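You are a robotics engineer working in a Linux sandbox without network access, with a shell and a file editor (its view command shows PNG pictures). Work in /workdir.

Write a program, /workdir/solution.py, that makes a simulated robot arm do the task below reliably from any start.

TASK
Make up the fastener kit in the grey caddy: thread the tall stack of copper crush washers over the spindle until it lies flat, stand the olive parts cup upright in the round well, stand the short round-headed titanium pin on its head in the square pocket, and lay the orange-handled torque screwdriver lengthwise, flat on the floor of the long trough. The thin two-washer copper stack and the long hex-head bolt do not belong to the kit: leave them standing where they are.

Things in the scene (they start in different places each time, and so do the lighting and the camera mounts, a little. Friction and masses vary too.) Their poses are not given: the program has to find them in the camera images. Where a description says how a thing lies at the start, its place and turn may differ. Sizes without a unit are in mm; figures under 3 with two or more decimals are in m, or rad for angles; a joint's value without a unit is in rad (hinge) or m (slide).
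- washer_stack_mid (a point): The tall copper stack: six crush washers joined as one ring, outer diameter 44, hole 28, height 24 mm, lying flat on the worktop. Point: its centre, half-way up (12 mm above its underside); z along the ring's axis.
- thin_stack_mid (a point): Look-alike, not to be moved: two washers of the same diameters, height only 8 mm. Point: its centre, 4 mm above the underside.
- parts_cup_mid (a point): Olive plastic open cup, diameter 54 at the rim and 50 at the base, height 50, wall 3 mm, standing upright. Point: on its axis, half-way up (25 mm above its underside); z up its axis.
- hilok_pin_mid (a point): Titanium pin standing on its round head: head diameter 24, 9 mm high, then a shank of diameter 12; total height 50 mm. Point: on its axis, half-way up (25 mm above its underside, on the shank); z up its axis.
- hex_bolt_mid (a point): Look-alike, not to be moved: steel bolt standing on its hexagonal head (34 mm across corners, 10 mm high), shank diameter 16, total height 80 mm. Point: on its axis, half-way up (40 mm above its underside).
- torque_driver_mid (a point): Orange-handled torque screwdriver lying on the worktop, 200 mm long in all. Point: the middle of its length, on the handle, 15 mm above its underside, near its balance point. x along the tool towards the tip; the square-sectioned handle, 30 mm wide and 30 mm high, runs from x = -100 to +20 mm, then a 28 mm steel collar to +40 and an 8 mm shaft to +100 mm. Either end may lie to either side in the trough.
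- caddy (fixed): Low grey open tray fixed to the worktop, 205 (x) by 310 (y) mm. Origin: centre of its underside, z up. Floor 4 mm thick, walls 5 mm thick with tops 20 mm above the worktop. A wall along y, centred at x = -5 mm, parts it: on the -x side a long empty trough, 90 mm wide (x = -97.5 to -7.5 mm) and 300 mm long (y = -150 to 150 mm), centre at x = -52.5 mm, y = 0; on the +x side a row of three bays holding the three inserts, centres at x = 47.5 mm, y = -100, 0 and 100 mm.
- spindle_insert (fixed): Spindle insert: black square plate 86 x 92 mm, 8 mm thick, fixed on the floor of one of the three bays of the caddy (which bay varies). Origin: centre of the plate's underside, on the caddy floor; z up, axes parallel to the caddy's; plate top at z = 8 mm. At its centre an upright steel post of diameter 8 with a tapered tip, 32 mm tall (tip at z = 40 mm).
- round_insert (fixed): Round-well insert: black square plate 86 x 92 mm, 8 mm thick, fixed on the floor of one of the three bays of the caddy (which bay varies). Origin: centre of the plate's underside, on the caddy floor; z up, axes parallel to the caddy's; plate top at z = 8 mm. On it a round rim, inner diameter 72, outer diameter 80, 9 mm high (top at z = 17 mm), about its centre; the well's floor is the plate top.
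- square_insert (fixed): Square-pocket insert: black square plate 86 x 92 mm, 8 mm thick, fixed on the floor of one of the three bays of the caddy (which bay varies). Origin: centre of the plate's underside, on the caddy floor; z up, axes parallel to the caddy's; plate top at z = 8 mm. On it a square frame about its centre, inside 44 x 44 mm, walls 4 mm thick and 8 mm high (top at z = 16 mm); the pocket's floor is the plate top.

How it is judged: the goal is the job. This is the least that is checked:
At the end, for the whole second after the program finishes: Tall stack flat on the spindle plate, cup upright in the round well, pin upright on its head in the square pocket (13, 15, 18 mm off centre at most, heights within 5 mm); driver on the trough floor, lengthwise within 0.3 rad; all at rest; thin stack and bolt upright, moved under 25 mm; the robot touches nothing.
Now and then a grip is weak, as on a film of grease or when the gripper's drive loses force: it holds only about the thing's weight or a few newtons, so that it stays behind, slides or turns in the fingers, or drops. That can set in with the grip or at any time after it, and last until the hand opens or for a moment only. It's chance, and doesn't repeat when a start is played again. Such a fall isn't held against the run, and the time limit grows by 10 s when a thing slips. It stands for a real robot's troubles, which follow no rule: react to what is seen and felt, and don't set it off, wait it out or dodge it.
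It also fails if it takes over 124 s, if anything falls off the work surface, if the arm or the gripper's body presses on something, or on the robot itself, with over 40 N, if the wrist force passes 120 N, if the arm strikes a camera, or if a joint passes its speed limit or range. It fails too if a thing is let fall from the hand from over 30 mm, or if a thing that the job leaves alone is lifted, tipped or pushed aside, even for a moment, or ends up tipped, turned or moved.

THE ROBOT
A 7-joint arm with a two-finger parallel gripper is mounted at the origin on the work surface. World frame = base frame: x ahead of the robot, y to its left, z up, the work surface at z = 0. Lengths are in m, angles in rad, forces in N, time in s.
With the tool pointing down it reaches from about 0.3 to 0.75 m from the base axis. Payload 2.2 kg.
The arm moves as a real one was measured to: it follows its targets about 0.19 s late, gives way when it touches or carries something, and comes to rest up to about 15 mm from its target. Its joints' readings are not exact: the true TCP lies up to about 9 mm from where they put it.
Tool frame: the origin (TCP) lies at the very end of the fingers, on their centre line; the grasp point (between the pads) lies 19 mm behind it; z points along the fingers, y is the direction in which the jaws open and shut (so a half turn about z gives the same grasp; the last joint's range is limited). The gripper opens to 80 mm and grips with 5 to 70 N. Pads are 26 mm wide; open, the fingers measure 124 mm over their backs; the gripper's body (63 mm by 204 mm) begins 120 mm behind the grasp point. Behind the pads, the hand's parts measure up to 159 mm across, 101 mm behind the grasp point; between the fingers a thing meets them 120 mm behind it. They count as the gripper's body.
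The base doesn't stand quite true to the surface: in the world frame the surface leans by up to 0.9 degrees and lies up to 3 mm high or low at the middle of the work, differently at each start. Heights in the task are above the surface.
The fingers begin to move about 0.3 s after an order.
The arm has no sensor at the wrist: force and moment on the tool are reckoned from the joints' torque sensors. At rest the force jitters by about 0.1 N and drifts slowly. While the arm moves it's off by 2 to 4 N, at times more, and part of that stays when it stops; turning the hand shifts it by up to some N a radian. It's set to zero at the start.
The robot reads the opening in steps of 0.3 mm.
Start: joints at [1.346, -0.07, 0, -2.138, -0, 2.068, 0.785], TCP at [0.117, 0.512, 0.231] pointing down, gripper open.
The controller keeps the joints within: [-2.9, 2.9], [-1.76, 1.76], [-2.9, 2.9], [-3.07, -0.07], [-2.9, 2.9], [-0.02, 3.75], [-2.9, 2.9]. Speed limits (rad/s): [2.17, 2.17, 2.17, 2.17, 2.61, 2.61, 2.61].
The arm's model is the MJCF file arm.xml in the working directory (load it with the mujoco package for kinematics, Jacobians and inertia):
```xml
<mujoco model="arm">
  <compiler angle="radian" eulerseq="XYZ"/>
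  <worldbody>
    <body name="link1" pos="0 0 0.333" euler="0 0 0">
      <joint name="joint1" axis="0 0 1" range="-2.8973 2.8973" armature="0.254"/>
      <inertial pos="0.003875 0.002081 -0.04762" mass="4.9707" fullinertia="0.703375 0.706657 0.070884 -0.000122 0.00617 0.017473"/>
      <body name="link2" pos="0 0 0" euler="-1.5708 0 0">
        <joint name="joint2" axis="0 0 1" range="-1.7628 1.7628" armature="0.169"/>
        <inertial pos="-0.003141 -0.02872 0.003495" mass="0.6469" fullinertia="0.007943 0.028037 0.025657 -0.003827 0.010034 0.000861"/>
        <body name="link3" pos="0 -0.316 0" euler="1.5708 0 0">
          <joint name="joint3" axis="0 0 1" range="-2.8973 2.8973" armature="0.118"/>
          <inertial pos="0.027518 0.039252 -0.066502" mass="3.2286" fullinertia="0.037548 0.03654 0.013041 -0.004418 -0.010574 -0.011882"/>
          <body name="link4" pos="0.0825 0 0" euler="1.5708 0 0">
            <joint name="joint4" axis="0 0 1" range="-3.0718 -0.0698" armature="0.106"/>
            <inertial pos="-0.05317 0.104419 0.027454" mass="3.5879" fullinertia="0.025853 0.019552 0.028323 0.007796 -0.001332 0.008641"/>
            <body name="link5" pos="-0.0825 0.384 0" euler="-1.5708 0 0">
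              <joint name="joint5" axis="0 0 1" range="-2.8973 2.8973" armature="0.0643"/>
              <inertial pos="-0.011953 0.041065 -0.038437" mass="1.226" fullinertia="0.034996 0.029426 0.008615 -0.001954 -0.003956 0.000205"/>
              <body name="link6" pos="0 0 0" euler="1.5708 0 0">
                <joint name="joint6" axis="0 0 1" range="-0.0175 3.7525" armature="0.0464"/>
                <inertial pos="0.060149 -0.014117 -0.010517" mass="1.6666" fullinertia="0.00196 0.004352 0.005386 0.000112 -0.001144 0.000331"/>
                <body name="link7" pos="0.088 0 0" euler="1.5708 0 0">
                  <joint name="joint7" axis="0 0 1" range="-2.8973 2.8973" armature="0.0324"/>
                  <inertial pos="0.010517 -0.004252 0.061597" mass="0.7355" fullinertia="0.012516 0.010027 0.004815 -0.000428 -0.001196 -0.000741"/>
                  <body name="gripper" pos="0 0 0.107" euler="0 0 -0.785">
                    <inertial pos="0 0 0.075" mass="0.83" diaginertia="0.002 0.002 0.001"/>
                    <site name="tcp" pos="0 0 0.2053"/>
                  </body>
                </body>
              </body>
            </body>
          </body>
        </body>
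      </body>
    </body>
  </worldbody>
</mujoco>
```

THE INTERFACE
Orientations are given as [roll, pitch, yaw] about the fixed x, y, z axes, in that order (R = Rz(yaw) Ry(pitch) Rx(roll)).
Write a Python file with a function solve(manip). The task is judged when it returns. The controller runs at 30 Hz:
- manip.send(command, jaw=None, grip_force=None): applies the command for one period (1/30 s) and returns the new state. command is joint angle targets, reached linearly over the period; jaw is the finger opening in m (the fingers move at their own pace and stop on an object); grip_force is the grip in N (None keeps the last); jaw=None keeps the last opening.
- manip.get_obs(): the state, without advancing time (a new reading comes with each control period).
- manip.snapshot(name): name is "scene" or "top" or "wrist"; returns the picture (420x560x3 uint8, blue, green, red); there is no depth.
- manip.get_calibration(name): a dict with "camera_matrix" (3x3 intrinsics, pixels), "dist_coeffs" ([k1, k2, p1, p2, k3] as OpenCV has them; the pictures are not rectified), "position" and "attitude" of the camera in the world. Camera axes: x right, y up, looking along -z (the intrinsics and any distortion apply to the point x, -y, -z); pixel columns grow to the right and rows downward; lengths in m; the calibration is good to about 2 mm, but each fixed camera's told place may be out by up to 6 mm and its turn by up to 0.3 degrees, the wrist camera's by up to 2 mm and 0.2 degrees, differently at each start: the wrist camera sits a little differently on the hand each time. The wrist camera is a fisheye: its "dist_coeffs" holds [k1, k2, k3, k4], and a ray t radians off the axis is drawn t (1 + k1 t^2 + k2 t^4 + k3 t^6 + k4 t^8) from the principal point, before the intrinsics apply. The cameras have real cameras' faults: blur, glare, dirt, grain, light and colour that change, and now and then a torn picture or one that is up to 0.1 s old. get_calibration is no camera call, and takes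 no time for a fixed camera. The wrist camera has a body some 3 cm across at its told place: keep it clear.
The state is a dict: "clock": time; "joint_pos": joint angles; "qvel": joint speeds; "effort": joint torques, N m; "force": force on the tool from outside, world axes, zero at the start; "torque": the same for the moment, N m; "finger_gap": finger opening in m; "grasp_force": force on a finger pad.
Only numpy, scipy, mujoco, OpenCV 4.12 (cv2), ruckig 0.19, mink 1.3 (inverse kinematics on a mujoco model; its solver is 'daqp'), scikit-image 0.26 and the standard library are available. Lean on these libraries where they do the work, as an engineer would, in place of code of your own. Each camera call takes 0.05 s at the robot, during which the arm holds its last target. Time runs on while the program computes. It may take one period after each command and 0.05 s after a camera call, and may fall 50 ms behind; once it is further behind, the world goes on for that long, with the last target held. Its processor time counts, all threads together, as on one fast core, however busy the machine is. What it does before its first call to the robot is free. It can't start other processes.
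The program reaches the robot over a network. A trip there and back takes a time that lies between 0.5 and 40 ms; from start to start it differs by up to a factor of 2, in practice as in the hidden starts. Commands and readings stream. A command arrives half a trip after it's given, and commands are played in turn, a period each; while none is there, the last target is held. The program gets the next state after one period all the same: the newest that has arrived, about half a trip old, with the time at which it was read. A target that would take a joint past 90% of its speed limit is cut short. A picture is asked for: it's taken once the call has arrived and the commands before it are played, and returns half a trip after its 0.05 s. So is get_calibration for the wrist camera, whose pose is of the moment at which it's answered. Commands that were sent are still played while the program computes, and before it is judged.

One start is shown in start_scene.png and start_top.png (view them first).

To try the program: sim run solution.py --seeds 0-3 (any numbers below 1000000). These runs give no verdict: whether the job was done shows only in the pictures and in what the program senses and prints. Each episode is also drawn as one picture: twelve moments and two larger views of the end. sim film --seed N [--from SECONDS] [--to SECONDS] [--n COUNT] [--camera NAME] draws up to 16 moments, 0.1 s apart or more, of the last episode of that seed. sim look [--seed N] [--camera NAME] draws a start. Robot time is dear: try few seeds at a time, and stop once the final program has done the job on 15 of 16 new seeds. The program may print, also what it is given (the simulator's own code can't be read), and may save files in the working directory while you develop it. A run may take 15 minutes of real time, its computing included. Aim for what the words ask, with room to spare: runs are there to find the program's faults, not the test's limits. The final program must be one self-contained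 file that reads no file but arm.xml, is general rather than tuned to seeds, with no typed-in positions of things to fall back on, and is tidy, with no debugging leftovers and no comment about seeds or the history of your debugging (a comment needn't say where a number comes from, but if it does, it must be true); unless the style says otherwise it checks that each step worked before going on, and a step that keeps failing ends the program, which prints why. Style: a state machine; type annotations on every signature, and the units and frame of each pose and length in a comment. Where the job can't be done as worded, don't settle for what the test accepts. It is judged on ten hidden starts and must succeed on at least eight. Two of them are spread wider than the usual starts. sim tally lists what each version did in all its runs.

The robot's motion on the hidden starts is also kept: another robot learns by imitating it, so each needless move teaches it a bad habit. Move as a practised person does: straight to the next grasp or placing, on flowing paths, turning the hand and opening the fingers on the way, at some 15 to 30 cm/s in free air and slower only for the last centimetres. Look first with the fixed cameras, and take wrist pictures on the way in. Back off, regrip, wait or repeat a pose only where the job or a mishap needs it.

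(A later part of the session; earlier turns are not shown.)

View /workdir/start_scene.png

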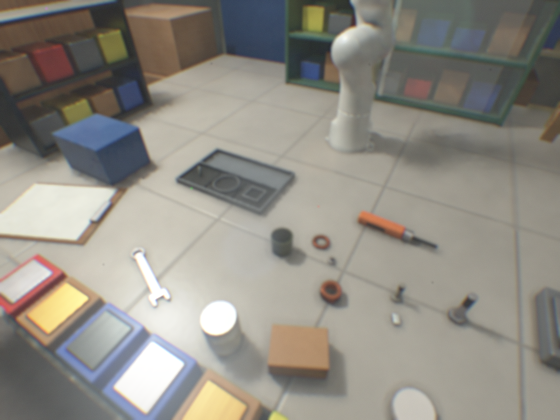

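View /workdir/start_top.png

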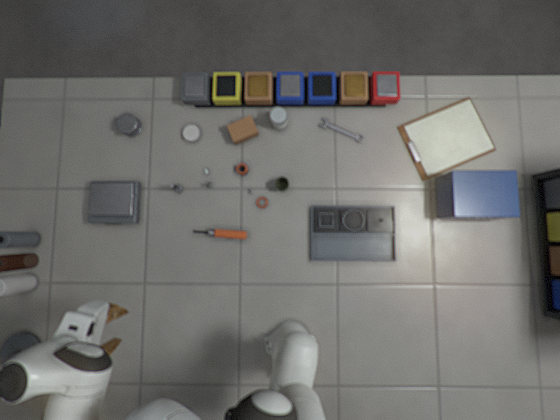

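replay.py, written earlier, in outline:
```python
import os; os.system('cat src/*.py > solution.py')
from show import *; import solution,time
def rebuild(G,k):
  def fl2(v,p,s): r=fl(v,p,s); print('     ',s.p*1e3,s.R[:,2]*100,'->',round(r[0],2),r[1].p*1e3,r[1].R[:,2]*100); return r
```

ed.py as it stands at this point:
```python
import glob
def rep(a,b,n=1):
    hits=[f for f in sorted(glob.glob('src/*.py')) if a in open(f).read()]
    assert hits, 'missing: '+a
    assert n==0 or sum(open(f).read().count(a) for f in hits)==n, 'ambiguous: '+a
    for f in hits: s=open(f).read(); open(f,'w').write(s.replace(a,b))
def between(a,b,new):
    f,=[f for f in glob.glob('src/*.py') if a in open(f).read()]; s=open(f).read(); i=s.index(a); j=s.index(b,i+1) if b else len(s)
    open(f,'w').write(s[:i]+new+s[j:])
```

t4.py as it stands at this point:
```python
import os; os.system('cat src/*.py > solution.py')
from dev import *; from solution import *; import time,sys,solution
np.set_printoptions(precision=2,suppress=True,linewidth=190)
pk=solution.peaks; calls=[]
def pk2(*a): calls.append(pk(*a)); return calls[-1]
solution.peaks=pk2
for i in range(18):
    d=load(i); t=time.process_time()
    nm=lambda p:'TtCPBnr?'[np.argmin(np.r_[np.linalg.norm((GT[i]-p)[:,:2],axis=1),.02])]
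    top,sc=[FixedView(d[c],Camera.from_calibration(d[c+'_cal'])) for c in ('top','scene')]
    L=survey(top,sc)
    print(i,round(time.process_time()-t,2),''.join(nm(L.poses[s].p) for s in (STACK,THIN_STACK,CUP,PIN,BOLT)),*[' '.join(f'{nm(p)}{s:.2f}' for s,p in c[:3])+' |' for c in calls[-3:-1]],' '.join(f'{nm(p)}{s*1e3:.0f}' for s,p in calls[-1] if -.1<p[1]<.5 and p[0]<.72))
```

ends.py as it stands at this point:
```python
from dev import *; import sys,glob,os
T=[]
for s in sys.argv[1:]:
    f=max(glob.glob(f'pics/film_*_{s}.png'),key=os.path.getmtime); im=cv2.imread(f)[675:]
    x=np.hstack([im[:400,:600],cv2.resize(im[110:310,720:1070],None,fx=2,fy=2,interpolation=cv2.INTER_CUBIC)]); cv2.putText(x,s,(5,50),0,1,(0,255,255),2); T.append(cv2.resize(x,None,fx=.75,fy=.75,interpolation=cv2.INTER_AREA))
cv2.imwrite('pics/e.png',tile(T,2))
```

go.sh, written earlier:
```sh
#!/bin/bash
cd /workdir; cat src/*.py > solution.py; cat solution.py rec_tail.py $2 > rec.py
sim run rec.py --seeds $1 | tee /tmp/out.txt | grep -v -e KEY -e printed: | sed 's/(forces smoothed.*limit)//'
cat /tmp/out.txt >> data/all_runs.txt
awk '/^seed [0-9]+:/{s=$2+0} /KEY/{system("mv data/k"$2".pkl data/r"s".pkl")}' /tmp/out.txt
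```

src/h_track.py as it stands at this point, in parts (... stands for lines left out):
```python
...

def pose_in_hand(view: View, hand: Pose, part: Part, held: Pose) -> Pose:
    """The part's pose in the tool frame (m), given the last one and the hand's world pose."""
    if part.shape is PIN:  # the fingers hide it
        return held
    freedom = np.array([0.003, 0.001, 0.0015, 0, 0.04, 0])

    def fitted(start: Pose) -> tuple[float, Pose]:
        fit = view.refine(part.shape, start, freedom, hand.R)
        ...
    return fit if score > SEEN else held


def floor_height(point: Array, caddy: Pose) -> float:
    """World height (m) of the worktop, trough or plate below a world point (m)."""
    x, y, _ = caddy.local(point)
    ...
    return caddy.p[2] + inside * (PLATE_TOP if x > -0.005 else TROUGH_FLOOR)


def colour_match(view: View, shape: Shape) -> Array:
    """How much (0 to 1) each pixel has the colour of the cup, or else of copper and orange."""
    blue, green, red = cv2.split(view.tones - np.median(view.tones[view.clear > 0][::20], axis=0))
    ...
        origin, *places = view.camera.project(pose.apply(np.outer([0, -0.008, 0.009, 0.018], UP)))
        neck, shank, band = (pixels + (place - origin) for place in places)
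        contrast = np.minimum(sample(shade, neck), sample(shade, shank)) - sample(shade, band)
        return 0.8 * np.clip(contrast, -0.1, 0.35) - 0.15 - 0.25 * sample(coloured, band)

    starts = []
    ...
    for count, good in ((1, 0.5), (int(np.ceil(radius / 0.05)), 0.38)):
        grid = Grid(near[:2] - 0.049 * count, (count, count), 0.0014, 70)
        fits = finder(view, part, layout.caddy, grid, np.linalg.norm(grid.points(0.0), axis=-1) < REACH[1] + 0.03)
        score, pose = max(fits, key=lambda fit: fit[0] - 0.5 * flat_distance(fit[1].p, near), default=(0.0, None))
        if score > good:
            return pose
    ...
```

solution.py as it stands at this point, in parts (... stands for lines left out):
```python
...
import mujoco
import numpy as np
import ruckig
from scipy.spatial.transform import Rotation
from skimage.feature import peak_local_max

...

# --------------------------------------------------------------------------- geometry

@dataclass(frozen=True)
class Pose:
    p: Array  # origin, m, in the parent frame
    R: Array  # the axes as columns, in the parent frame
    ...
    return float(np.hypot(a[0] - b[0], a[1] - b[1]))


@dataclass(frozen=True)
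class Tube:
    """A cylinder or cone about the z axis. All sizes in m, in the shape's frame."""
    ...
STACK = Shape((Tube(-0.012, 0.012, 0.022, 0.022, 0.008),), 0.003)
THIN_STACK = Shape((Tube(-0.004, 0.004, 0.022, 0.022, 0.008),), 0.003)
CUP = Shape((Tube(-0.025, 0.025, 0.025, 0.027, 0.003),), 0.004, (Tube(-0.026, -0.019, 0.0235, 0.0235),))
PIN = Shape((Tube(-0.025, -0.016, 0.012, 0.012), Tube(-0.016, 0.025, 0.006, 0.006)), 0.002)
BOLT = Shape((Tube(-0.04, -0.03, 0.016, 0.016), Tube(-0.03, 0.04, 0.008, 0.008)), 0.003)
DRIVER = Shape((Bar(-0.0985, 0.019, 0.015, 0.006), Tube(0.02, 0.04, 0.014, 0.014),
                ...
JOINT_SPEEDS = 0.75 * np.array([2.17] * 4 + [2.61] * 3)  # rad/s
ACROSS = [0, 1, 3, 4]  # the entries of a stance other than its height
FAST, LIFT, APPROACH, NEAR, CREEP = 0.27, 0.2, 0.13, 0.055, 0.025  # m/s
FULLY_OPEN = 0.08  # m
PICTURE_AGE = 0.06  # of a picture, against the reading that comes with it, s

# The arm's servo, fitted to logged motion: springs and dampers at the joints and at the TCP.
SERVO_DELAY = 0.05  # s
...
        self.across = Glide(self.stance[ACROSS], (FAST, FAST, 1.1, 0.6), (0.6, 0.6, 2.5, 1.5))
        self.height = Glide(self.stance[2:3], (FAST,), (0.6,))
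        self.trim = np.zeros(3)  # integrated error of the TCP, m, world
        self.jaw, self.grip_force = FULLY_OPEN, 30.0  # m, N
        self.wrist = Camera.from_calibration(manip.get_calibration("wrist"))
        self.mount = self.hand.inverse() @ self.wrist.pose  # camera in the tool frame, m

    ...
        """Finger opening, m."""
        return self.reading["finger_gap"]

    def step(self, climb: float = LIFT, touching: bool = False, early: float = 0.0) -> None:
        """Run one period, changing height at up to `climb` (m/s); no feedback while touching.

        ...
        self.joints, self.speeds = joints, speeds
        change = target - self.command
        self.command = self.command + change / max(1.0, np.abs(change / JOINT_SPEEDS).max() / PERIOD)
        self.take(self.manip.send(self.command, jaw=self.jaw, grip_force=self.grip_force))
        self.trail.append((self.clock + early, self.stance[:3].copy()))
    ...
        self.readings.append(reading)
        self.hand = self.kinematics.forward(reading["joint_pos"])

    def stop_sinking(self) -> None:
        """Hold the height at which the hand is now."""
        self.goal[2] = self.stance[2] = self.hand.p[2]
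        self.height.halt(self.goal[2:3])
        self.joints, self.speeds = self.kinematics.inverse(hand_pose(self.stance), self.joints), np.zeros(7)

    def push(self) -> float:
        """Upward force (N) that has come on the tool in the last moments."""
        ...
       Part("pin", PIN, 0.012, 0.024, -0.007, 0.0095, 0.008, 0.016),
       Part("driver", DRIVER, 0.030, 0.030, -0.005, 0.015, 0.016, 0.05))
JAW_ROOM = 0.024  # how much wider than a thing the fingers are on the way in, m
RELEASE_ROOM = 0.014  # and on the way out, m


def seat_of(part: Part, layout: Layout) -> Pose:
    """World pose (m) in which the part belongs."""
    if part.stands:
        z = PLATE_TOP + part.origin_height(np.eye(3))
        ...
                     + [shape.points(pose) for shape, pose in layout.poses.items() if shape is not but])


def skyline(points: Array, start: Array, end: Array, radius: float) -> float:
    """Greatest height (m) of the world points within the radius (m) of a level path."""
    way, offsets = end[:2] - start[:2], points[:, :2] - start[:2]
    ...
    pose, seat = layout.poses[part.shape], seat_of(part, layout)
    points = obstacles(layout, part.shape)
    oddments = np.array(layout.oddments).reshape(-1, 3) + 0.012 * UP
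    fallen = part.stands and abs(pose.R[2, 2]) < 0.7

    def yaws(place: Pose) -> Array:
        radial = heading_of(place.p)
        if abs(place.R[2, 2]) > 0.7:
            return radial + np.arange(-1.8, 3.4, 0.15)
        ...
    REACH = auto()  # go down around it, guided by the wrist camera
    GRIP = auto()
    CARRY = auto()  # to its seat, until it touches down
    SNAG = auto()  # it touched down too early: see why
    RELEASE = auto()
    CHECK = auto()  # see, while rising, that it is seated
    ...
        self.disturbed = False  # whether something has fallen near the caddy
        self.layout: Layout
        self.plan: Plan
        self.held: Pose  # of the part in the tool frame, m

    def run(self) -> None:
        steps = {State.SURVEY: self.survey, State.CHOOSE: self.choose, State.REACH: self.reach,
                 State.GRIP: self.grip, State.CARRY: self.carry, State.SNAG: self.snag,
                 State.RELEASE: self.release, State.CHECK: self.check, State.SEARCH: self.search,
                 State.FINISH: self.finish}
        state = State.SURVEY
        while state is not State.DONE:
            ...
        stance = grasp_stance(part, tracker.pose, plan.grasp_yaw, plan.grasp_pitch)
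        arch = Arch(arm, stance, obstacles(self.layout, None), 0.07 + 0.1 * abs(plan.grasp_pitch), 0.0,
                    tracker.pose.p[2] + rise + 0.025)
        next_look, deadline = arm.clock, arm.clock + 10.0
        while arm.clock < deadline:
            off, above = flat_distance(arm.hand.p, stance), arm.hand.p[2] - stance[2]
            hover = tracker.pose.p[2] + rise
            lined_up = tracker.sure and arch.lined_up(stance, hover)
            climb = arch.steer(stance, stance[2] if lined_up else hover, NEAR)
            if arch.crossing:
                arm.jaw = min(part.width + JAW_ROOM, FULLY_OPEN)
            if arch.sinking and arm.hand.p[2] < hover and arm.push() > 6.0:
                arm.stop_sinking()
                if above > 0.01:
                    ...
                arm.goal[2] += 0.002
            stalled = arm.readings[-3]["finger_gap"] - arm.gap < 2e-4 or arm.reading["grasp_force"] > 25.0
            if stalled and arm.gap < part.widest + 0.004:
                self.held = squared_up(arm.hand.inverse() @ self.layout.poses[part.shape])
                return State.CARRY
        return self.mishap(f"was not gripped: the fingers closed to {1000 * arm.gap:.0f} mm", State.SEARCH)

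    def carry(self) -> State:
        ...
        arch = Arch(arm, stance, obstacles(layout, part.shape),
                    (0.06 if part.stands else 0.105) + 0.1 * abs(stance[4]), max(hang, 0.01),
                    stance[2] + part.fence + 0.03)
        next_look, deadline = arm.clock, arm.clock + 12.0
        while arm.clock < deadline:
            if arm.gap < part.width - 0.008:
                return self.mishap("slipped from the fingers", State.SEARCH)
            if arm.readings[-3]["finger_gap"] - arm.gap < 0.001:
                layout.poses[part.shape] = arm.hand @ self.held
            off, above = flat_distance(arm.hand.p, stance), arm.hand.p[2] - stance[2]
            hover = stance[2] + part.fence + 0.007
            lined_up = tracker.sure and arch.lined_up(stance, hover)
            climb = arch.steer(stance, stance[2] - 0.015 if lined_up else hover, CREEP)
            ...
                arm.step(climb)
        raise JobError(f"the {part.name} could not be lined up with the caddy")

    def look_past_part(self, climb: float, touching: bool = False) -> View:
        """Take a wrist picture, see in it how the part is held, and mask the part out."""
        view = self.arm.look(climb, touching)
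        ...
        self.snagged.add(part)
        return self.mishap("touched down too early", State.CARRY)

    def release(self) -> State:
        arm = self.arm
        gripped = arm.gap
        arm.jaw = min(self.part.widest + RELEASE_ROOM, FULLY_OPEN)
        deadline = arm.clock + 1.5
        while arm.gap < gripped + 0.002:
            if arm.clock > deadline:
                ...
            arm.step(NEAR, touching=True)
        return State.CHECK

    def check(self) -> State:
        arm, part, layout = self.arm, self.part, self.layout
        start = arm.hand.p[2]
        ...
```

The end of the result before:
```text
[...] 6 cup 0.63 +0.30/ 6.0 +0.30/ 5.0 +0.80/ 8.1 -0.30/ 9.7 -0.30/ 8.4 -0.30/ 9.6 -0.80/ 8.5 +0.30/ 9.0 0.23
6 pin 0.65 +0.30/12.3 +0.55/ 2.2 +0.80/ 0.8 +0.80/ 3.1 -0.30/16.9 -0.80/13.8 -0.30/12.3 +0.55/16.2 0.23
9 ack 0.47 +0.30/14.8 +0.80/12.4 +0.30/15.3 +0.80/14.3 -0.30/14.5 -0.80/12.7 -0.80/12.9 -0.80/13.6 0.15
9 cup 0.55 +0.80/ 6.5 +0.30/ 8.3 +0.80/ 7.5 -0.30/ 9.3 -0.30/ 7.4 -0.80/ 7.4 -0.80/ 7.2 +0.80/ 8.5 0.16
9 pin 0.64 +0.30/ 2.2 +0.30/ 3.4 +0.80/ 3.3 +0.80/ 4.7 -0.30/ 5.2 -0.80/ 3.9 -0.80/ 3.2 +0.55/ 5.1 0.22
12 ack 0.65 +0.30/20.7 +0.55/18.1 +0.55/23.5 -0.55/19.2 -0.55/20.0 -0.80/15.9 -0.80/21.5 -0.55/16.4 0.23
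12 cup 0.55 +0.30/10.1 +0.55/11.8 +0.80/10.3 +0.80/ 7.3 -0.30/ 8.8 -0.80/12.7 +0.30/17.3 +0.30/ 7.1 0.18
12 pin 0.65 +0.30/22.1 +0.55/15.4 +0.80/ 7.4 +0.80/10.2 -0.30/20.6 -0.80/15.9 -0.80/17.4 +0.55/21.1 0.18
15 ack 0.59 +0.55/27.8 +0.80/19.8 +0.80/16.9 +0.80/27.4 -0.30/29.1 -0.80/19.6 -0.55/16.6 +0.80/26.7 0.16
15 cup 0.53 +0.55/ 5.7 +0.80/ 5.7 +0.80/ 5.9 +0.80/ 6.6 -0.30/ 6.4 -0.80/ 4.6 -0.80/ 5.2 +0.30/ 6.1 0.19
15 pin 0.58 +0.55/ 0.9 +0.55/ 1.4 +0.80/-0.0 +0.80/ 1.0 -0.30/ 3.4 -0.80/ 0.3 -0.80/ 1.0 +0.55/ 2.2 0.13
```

View /workdir/pics/part_0_7.png

```bash
cd /workdir; cat > t9.py <<'E'
from replay import *
T=[]
for i,tt,P,ax in (('f6',17.2,[611,238,17],[-.5,.85,-.14]),('g6',17.9,[611,238,17],[-.5,.85,-.14]),('f7',17.9,[562.9,-120.7,18.3],[.414,.907,-.08]),('g7',45.2,[554.8,-129.5,19.5],[-.976,.215,.026])):
    G=loadr(i); k=np.argmin([abs(p[2]['clock']-tt) for p in G['pics']]); v,hand,L,part,st,im,t=rebuild(G,k)
    pose=Pose(np.array(P)/1e3,lying(heading_of(ax))@turn([0,-ax[2],0])); cam=v.camera.zoomed(5); im=cv2.resize(im,None,fx=5,fy=5,interpolation=cv2.INTER_CUBIC); over(im,cam,PIN,pose,r=12); T.append(crop(im,cam.project(pose.p),220,1))
cv2.imwrite('pics/t.png',tile(T,4))
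E
python t9.py
```

View /workdir/pics/t.png

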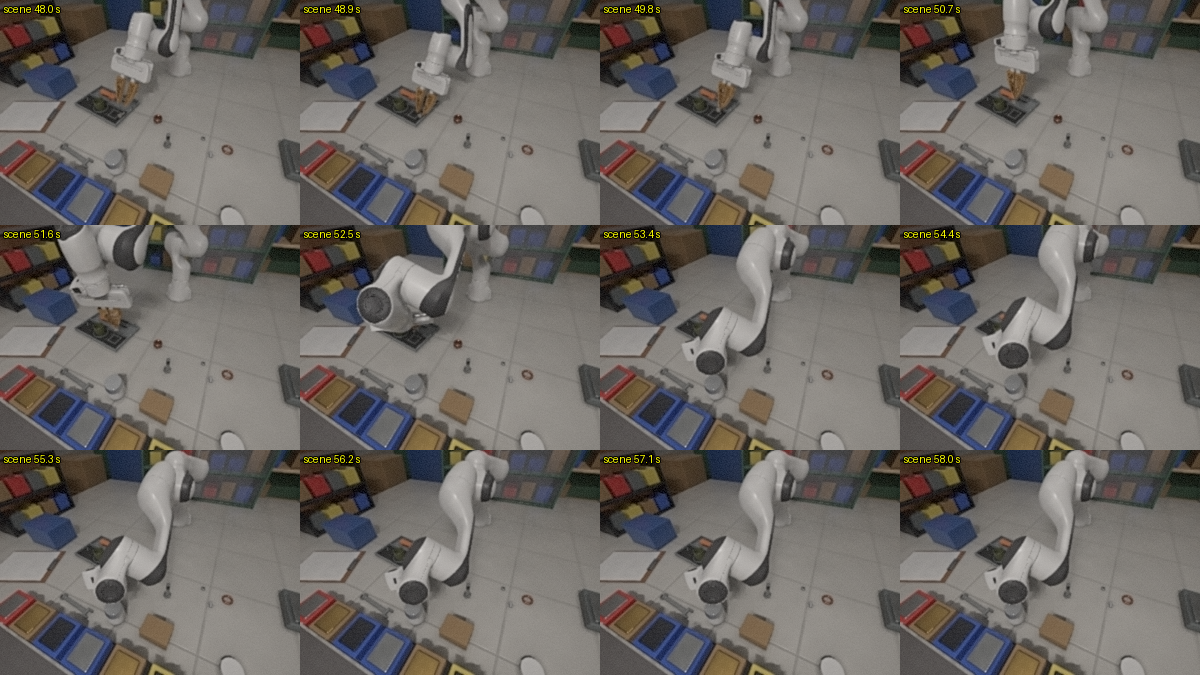

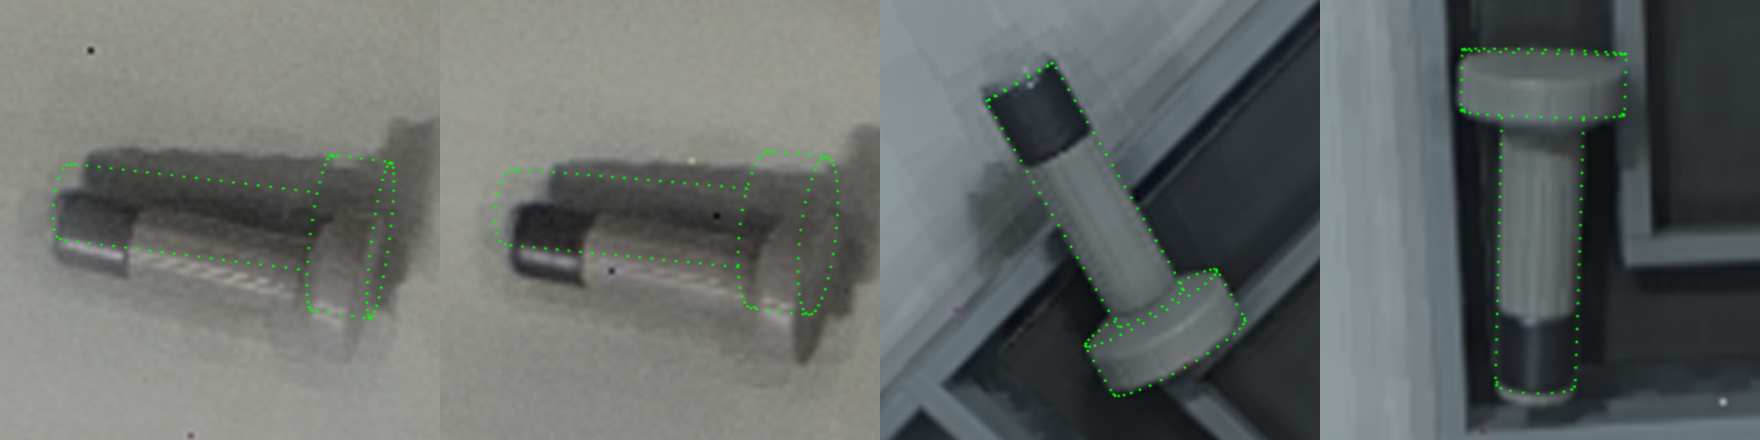

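```bash
cd /workdir; python - <<'E'
from ed import *
rep("PIN = Shape((Tube(-0.025, -0.016, 0.012, 0.012), Tube(-0.016, 0.025, 0.006, 0.006)), 0.002)","PIN = Shape((Tube(-0.025, -0.018, 0.012, 0.012), Tube(-0.018, 0.014, 0.006, 0.006),\n             Tube(0.014, 0.025, 0.006, 0.006)), 0.002)  # head, shank, dark thread")
rep("0.8 * np.clip(contrast, -0.1, 0.35) - 0.15","0.7 * np.clip(contrast, -0.1, 0.5) - 0.17")
rep("        score, pose = max(fits, key=lambda fit: fit[0] - 0.5 * flat",'''        if part.shape is PIN:
            fits = [(score - 0.15 * any(flat_distance(pose.p, point) < 0.018 for point in layout.oddments), pose)
                    for score, pose in fits]
        score, pose = max(fits, key=lambda fit: fit[0] - 0.5 * flat''')
rep("stop_sinking","hold_height",0)
rep("        self.joints, self.speeds = self.kinematics.inverse(hand_pose(self.stance), self.joints), np.zeros(7)\n",'''        before = self.stance.copy()
        before[ACROSS] -= self.duration * np.array(self.across.state.current_velocity)
        self.joints = self.kinematics.inverse(hand_pose(self.stance), self.joints)
        self.speeds = (self.joints - self.kinematics.inverse(hand_pose(before), self.joints)) / self.duration
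''')
rep("        self.jaw, self.grip_force = FULLY_OPEN, 30.0  # m, N\n","        self.jaw = FULLY_OPEN  # ordered opening, m\n"); rep("self.grip_force","GRIP_FORCE")
rep("FULLY_OPEN = 0.08  # m\n","FULLY_OPEN = 0.08  # m\nGRIP_FORCE = 30.0  # N\n")
rep("    def step(self",'''    @property
    def grip_is_weak(self) -> bool:
        return all(self.readings[-k]["grasp_force"] < 0.4 * GRIP_FORCE for k in (1, 2))

    def step(self''')
rep('''    fallen = part.stands and abs(pose.R[2, 2]) < 0.7
''','''    fallen = part.stands and abs(pose.R[2, 2]) < 0.7
    if fallen:
        points = np.vstack([points, UNMAPPED])
''')
rep("RELEASE_ROOM = 0.014  # and on the way out, m\n",'''RELEASE_ROOM = 0.014  # and on the way out, m
# What may stand beyond the mapped worktop, in the way of a tilted hand: world points, m.
UNMAPPED = np.array([(radius * np.cos(angle), radius * np.sin(angle), z) for radius in (0.78, 0.82, 0.86)
                     for angle in np.arange(-1.5, 1.5, 0.04) for z in (0.09, 0.13)])
''')
rep("@dataclass(frozen=True)\nclass Plan:",'''def free_spot(part: Part, held: Pose, layout: Layout, near: Array) -> Array | None:
    """The stance nearest to a given one that stands a part, held so (tool frame, m), on bare worktop."""
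    points = np.vstack([obstacles(layout, part.shape), *layout.oddments])
    outline = part.shape.points(hand_pose(near) @ held) - near[:3]
    others = KDTree(points[:, :2])
    for shift in sorted(itertools.product(np.arange(-0.08, 0.09, 0.02), repeat=2), key=np.linalg.norm):
        spot = np.array([*(near[:2] + shift), layout.caddy.p[2] - outline[:, 2].min(), *near[3:]])
        if (0.33 < np.hypot(*spot[:2]) < 0.7 and floor_height(spot[:3], layout.caddy) == layout.caddy.p[2]
                and others.query(outline[:, :2] + spot[:2])[0].min() > 0.025
                and hand_clearance(spot, part.width + JAW_ROOM, points) > 0.02):
            return spot
    return None


@dataclass(frozen=True)
class Plan:''')
s=open('src/h_track.py').read(); a=s.index('def floor_height'); b=s.index('def colour_match'); fh=s[a:b]; open('src/h_track.py','w').write(s[:a]+s[b:]); rep("def skyline(",fh+"def skyline(")
rep("from scipy.spatial.transform","from scipy.spatial import KDTree\nfrom scipy.spatial.transform")
rep('''            climb = arch.steer(stance, stance[2] if lined_up else hover, NEAR)
''','''            waiting = min(hover, arm.stance[2]) if arch.lined_up(stance, hover) else hover
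            climb = arch.steer(stance, stance[2] if lined_up else waiting, NEAR)
''')
rep('''        next_look, deadline = arm.clock, arm.clock + 10.0
''','''        arch.crossing = arch.sinking = arch.lined_up(stance, np.inf)  # as when gripping afresh
        next_look, deadline = arm.clock, arm.clock + 10.0
''')
rep('''                self.held = squared_up(arm.hand.inverse() @ self.layout.poses[part.shape])
''','''                self.held = squared_up(arm.hand.inverse() @ self.layout.poses[part.shape])
                self.spot = arm.goal.copy()
''')
between('''            if arm.gap < part.width - 0.008:
                return self.mishap("slipped''',"            hover = stance[2] + part.fence",'''            if not self.still_holding():
                return self.mishap("slipped from the fingers", State.SEARCH)
            off, above = flat_distance(arm.hand.p, stance), arm.hand.p[2] - stance[2]
            if arm.grip_is_weak and not pressing_on:
                if self.choose_spot(stance, arch.crossing):
                    return self.mishap("is held too weakly", State.SET_DOWN)
                pressing_on = True
''')
rep('''        next_look, deadline = arm.clock, arm.clock + 12.0
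''','''        next_look, deadline = arm.clock, arm.clock + 12.0
        pressing_on = False  # with a weak grip, for want of a nearer place than the seat
''')
rep("    def look_past_part",'''    def still_holding(self) -> bool:
        """Whether the part is between the fingers. While it is, its place on the map follows."""
        arm = self.arm
        if arm.gap < self.part.width - 0.008:
            return False
        if arm.readings[-3]["finger_gap"] - arm.gap < 0.001:
            self.layout.poses[self.part.shape] = arm.hand @ self.held
        return True

    def choose_spot(self, seat: Array, under_way: bool) -> bool:
        """Find where to set the part down at once; false if going on to the seat stance is as good."""
        arm = self.arm
        if not under_way:
            return flat_distance(arm.stance, self.spot) < 0.005
        stop = arm.stance.copy()
        stop[ACROSS] += 0.32 * np.array(arm.across.state.current_velocity)  # where the hand can halt
        spot = free_spot(self.part, self.held, self.layout, stop) if abs(seat[4]) < 0.2 else None
        if spot is None or flat_distance(stop, seat) < flat_distance(stop, spot) + 0.1:
            return False
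        self.spot = spot
        return True

    def set_down(self) -> State:
        arm, part = self.arm, self.part
        arm.hold_height()
        arm.goal[ACROSS] = self.spot[ACROSS]
        while arm.stance[2] > self.spot[2] - 0.002:
            if not self.still_holding():
                return State.SEARCH
            if arm.across.remaining < 0.25:
                arm.goal[2] = self.spot[2] - 0.004
            above = arm.stance[2] - self.spot[2]
            if arm.height.state.current_velocity[0] < -CREEP and above < 0.03 and arm.push() > 8.0:
                break
            arm.step(float(np.clip(3 * above, NEAR, LIFT)))
        arm.hold_height()
        pose = self.layout.poses[part.shape]
        self.layout.poses[part.shape] = pose.moved(UP * (self.spot[2] - arm.hand.p[2]))
        self.open_fingers(part.width + JAW_ROOM, 0.012)
        self.plan = replace(self.plan, grasp_yaw=self.spot[3])
        return State.REACH

    def open_fingers(self, gap: float, wait_for: float) -> None:
        """Order an opening (m), and wait until the fingers have parted by some way (m)."""
        arm = self.arm
        arm.jaw = min(gap, FULLY_OPEN)
        enough, deadline = min(arm.gap + wait_for, arm.jaw - 0.002), arm.clock + 2.0
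        while arm.gap < enough:
            if arm.clock > deadline:
                raise JobError("the fingers do not open")
            arm.step(NEAR, touching=True)

    def look_past_part''')
between("    def release(self)","    def check(self",'''    def release(self) -> State:
        self.open_fingers(self.part.widest + RELEASE_ROOM, 0.002)
        return State.CHECK

''')
rep("    SNAG = auto()","    SET_DOWN = auto()  # the grip has gone weak: put the part down, to grip it afresh\n    SNAG = auto()")
rep("                 State.FINISH: self","                 State.SET_DOWN: self.set_down, State.FINISH: self")
rep("        self.held: Pose  #","        self.spot: Array  # the stance in which the part was picked up or is to be put by\n        self.held: Pose  #")
E
python t4.py | cut -c1-62;  python replay.py f6 f7 g6 g7 g9 | grep -v '^  '; ./go.sh 9-16;  python ends.py 9 10 11 12 13 14 15 16
```

View /workdir/pics/e.png

```text
0 1.62 TtCPB P0.92 B0.87 n0.49 | B0.86 P0.71 ?0.49 | r81 n77 ?
1 1.63 TtCPB B1.01 P0.86 r0.55 | B0.98 P0.64 r0.51 | n136 r112
2 1.8 Tt?PB P1.03 ?0.72 n0.60 | B1.02 P0.60 ?0.50 | n166 r101 
3 1.87 TtCPB B0.97 P0.89 r0.54 | B0.94 P0.59 n0.48 | n140 r102
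4 1.88 TtCPB P0.77 B0.70 n0.53 | B0.70 ?0.58 ?0.47 | n121 r69 
5 1.95 TtCPB P0.92 B0.90 n0.67 | B1.04 P0.75 ?0.49 | n141 ?68 
6 1.87 TtCPB P0.85 B0.74 n0.50 | B0.90 P0.76 ?0.49 | n118 r62 
7 1.85 TtCPB B1.03 P0.94 n0.51 | B1.00 P0.54 ?0.45 | n133 ?82 
8 1.83 TtCPB P1.08 B0.71 n0.52 | B0.82 P0.76 ?0.51 | n133 r103
9 1.94 TtCPB P0.90 B0.64 n0.47 | B0.80 P0.57 ?0.48 | n131 r80 
10 1.85 TtCPB P1.09 B0.89 r0.54 | B1.05 P0.67 ?0.48 | n145 r90
11 1.64 TtCPB P1.03 B0.86 n0.52 | B0.85 P0.64 ?0.57 | n111 r67
12 1.95 TtCPB P0.91 B0.78 r0.56 | B0.81 P0.66 ?0.47 | r147 n86
13 1.75 TtCPB P0.89 B0.75 ?0.48 | B0.84 P0.55 r0.55 | r107 n71
14 1.94 TtCPB P1.17 B0.98 ?0.62 | B1.11 P0.64 ?0.53 | r97 ?51 
15 2.0 TtCPB P0.94 B0.81 n0.61 | B0.85 P0.57 ?0.47 | n87 r68 ?
16 1.9 TtCPB B0.90 P0.83 n0.56 | B0.75 P0.51 ?0.48 | n100 r53 
17 1.31 TtCPB P0.92 B0.90 n0.61 | B1.00 P0.74 ?0.54 | n180 ?69
f6 17.2 pin 0.46 [695.  317.1  19.2] [ 0.5 98.3 18.4] 3.63
f7 17.9 pin 0.65 [ 561.7 -122.4   14.9] [ 40.4  89.9 -16.8] 0.62
f7 26.8 driver 0.85 [414.3  21.8  15. ] [60.  80.   1.5] 0.63
g6 17.9 pin 0.4 [606.6 232.4  13.9] [-44.5  86.  -25. ] 3.42
g7 18.1 pin 0.83 [ 554.9 -131.8   12.3] [-97.1  20.1 -12.7] 0.56
g7 26.7 driver 0.76 [402.4  23.1  13.5] [73.9 67.2  3.6] 0.74
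g7 45.2 pin 0.82 [ 553.1 -129.6   12.2] [-97.2  19.8 -13. ] 0.74
g9 9.4 cup 0.72 [ 577.3 -275.    53.5] [-74.6  65.7 -11. ] 0.4
g9 15.6 pin 0.53 [597.1 341.   26.3] [ -1.9   1.4 100. ] 0.43
g9 39.6 pin 0.49 [592.1 342.1  32.6] [-6.3  5.5 99.6] 2.6
g9 46.1 pin 0.46 [592.4 342.8  31.7] [-4.   3.8 99.8] 2.23
g9 51.4 pin 0.46 [616.9 350.5  26.4] [  0.2   1.7 100. ] 2.63
seed 9: ran (42.91 s, 1.05 s of it while the program computed)
  peaks : {'wrist_N': 10.78, 'joint_speed': 0.38}
    6.2 s: the cup is held too weakly
    18.6 s: the pin is held too weakly
    The kit is complete.
seed 10: ran (36.38 s, 1.13 s of it while the program computed)
  peaks : {'wrist_N': 20.13, 'joint_speed': 0.34}
    The kit is complete.
seed 11: ran (35.57 s, 1.09 s of it while the program computed)
  peaks : {'wrist_N': 7.59, 'joint_speed': 0.63}
    The kit is complete.
seed 12: ran (37.88 s, 1.03 s of it while the program computed)
  peaks : {'wrist_N': 8.85, 'joint_speed': 0.6}
    33.1 s: the washer stack touched down too early
    The kit is complete.
seed 13: ran (34.32 s, 0.93 s of it while the program computed)
  peaks : {'wrist_N': 7.98, 'joint_speed': 0.52}
    The kit is complete.
seed 14: ran (36.19 s, 1.03 s of it while the program computed)
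  peaks : {'wrist_N': 5.09, 'joint_speed': 0.63}
    The kit is complete.
seed 15: ran (35.43 s, 1.12 s of it while the program computed)
  peaks : {'wrist_N': 6.91, 'joint_speed': 0.39}
    The kit is complete.
seed 16: ran (46.47 s, 1.11 s of it while the program computed)
  peaks : {'wrist_N': 8.12, 'joint_speed': 0.32}
    5.9 s: the cup is held too weakly
    17.1 s: the pin is held too weakly
    19.9 s: the pin is held too weakly
    The kit is complete.
seed 9 drawn, picture: /workdir/pics/film_41_9.png
seed 10 drawn, picture: /workdir/pics/film_41_10.png
seed 11 drawn, picture: /workdir/pics/film_41_11.png
seed 12 drawn, picture: /workdir/pics/film_41_12.png
seed 13 drawn, picture: /workdir/pics/film_41_13.png
seed 14 drawn, picture: /workdir/pics/film_41_14.png
seed 15 drawn, picture: /workdir/pics/film_41_15.png
seed 16 drawn, picture: /workdir/pics/film_41_16.png
8 run
```

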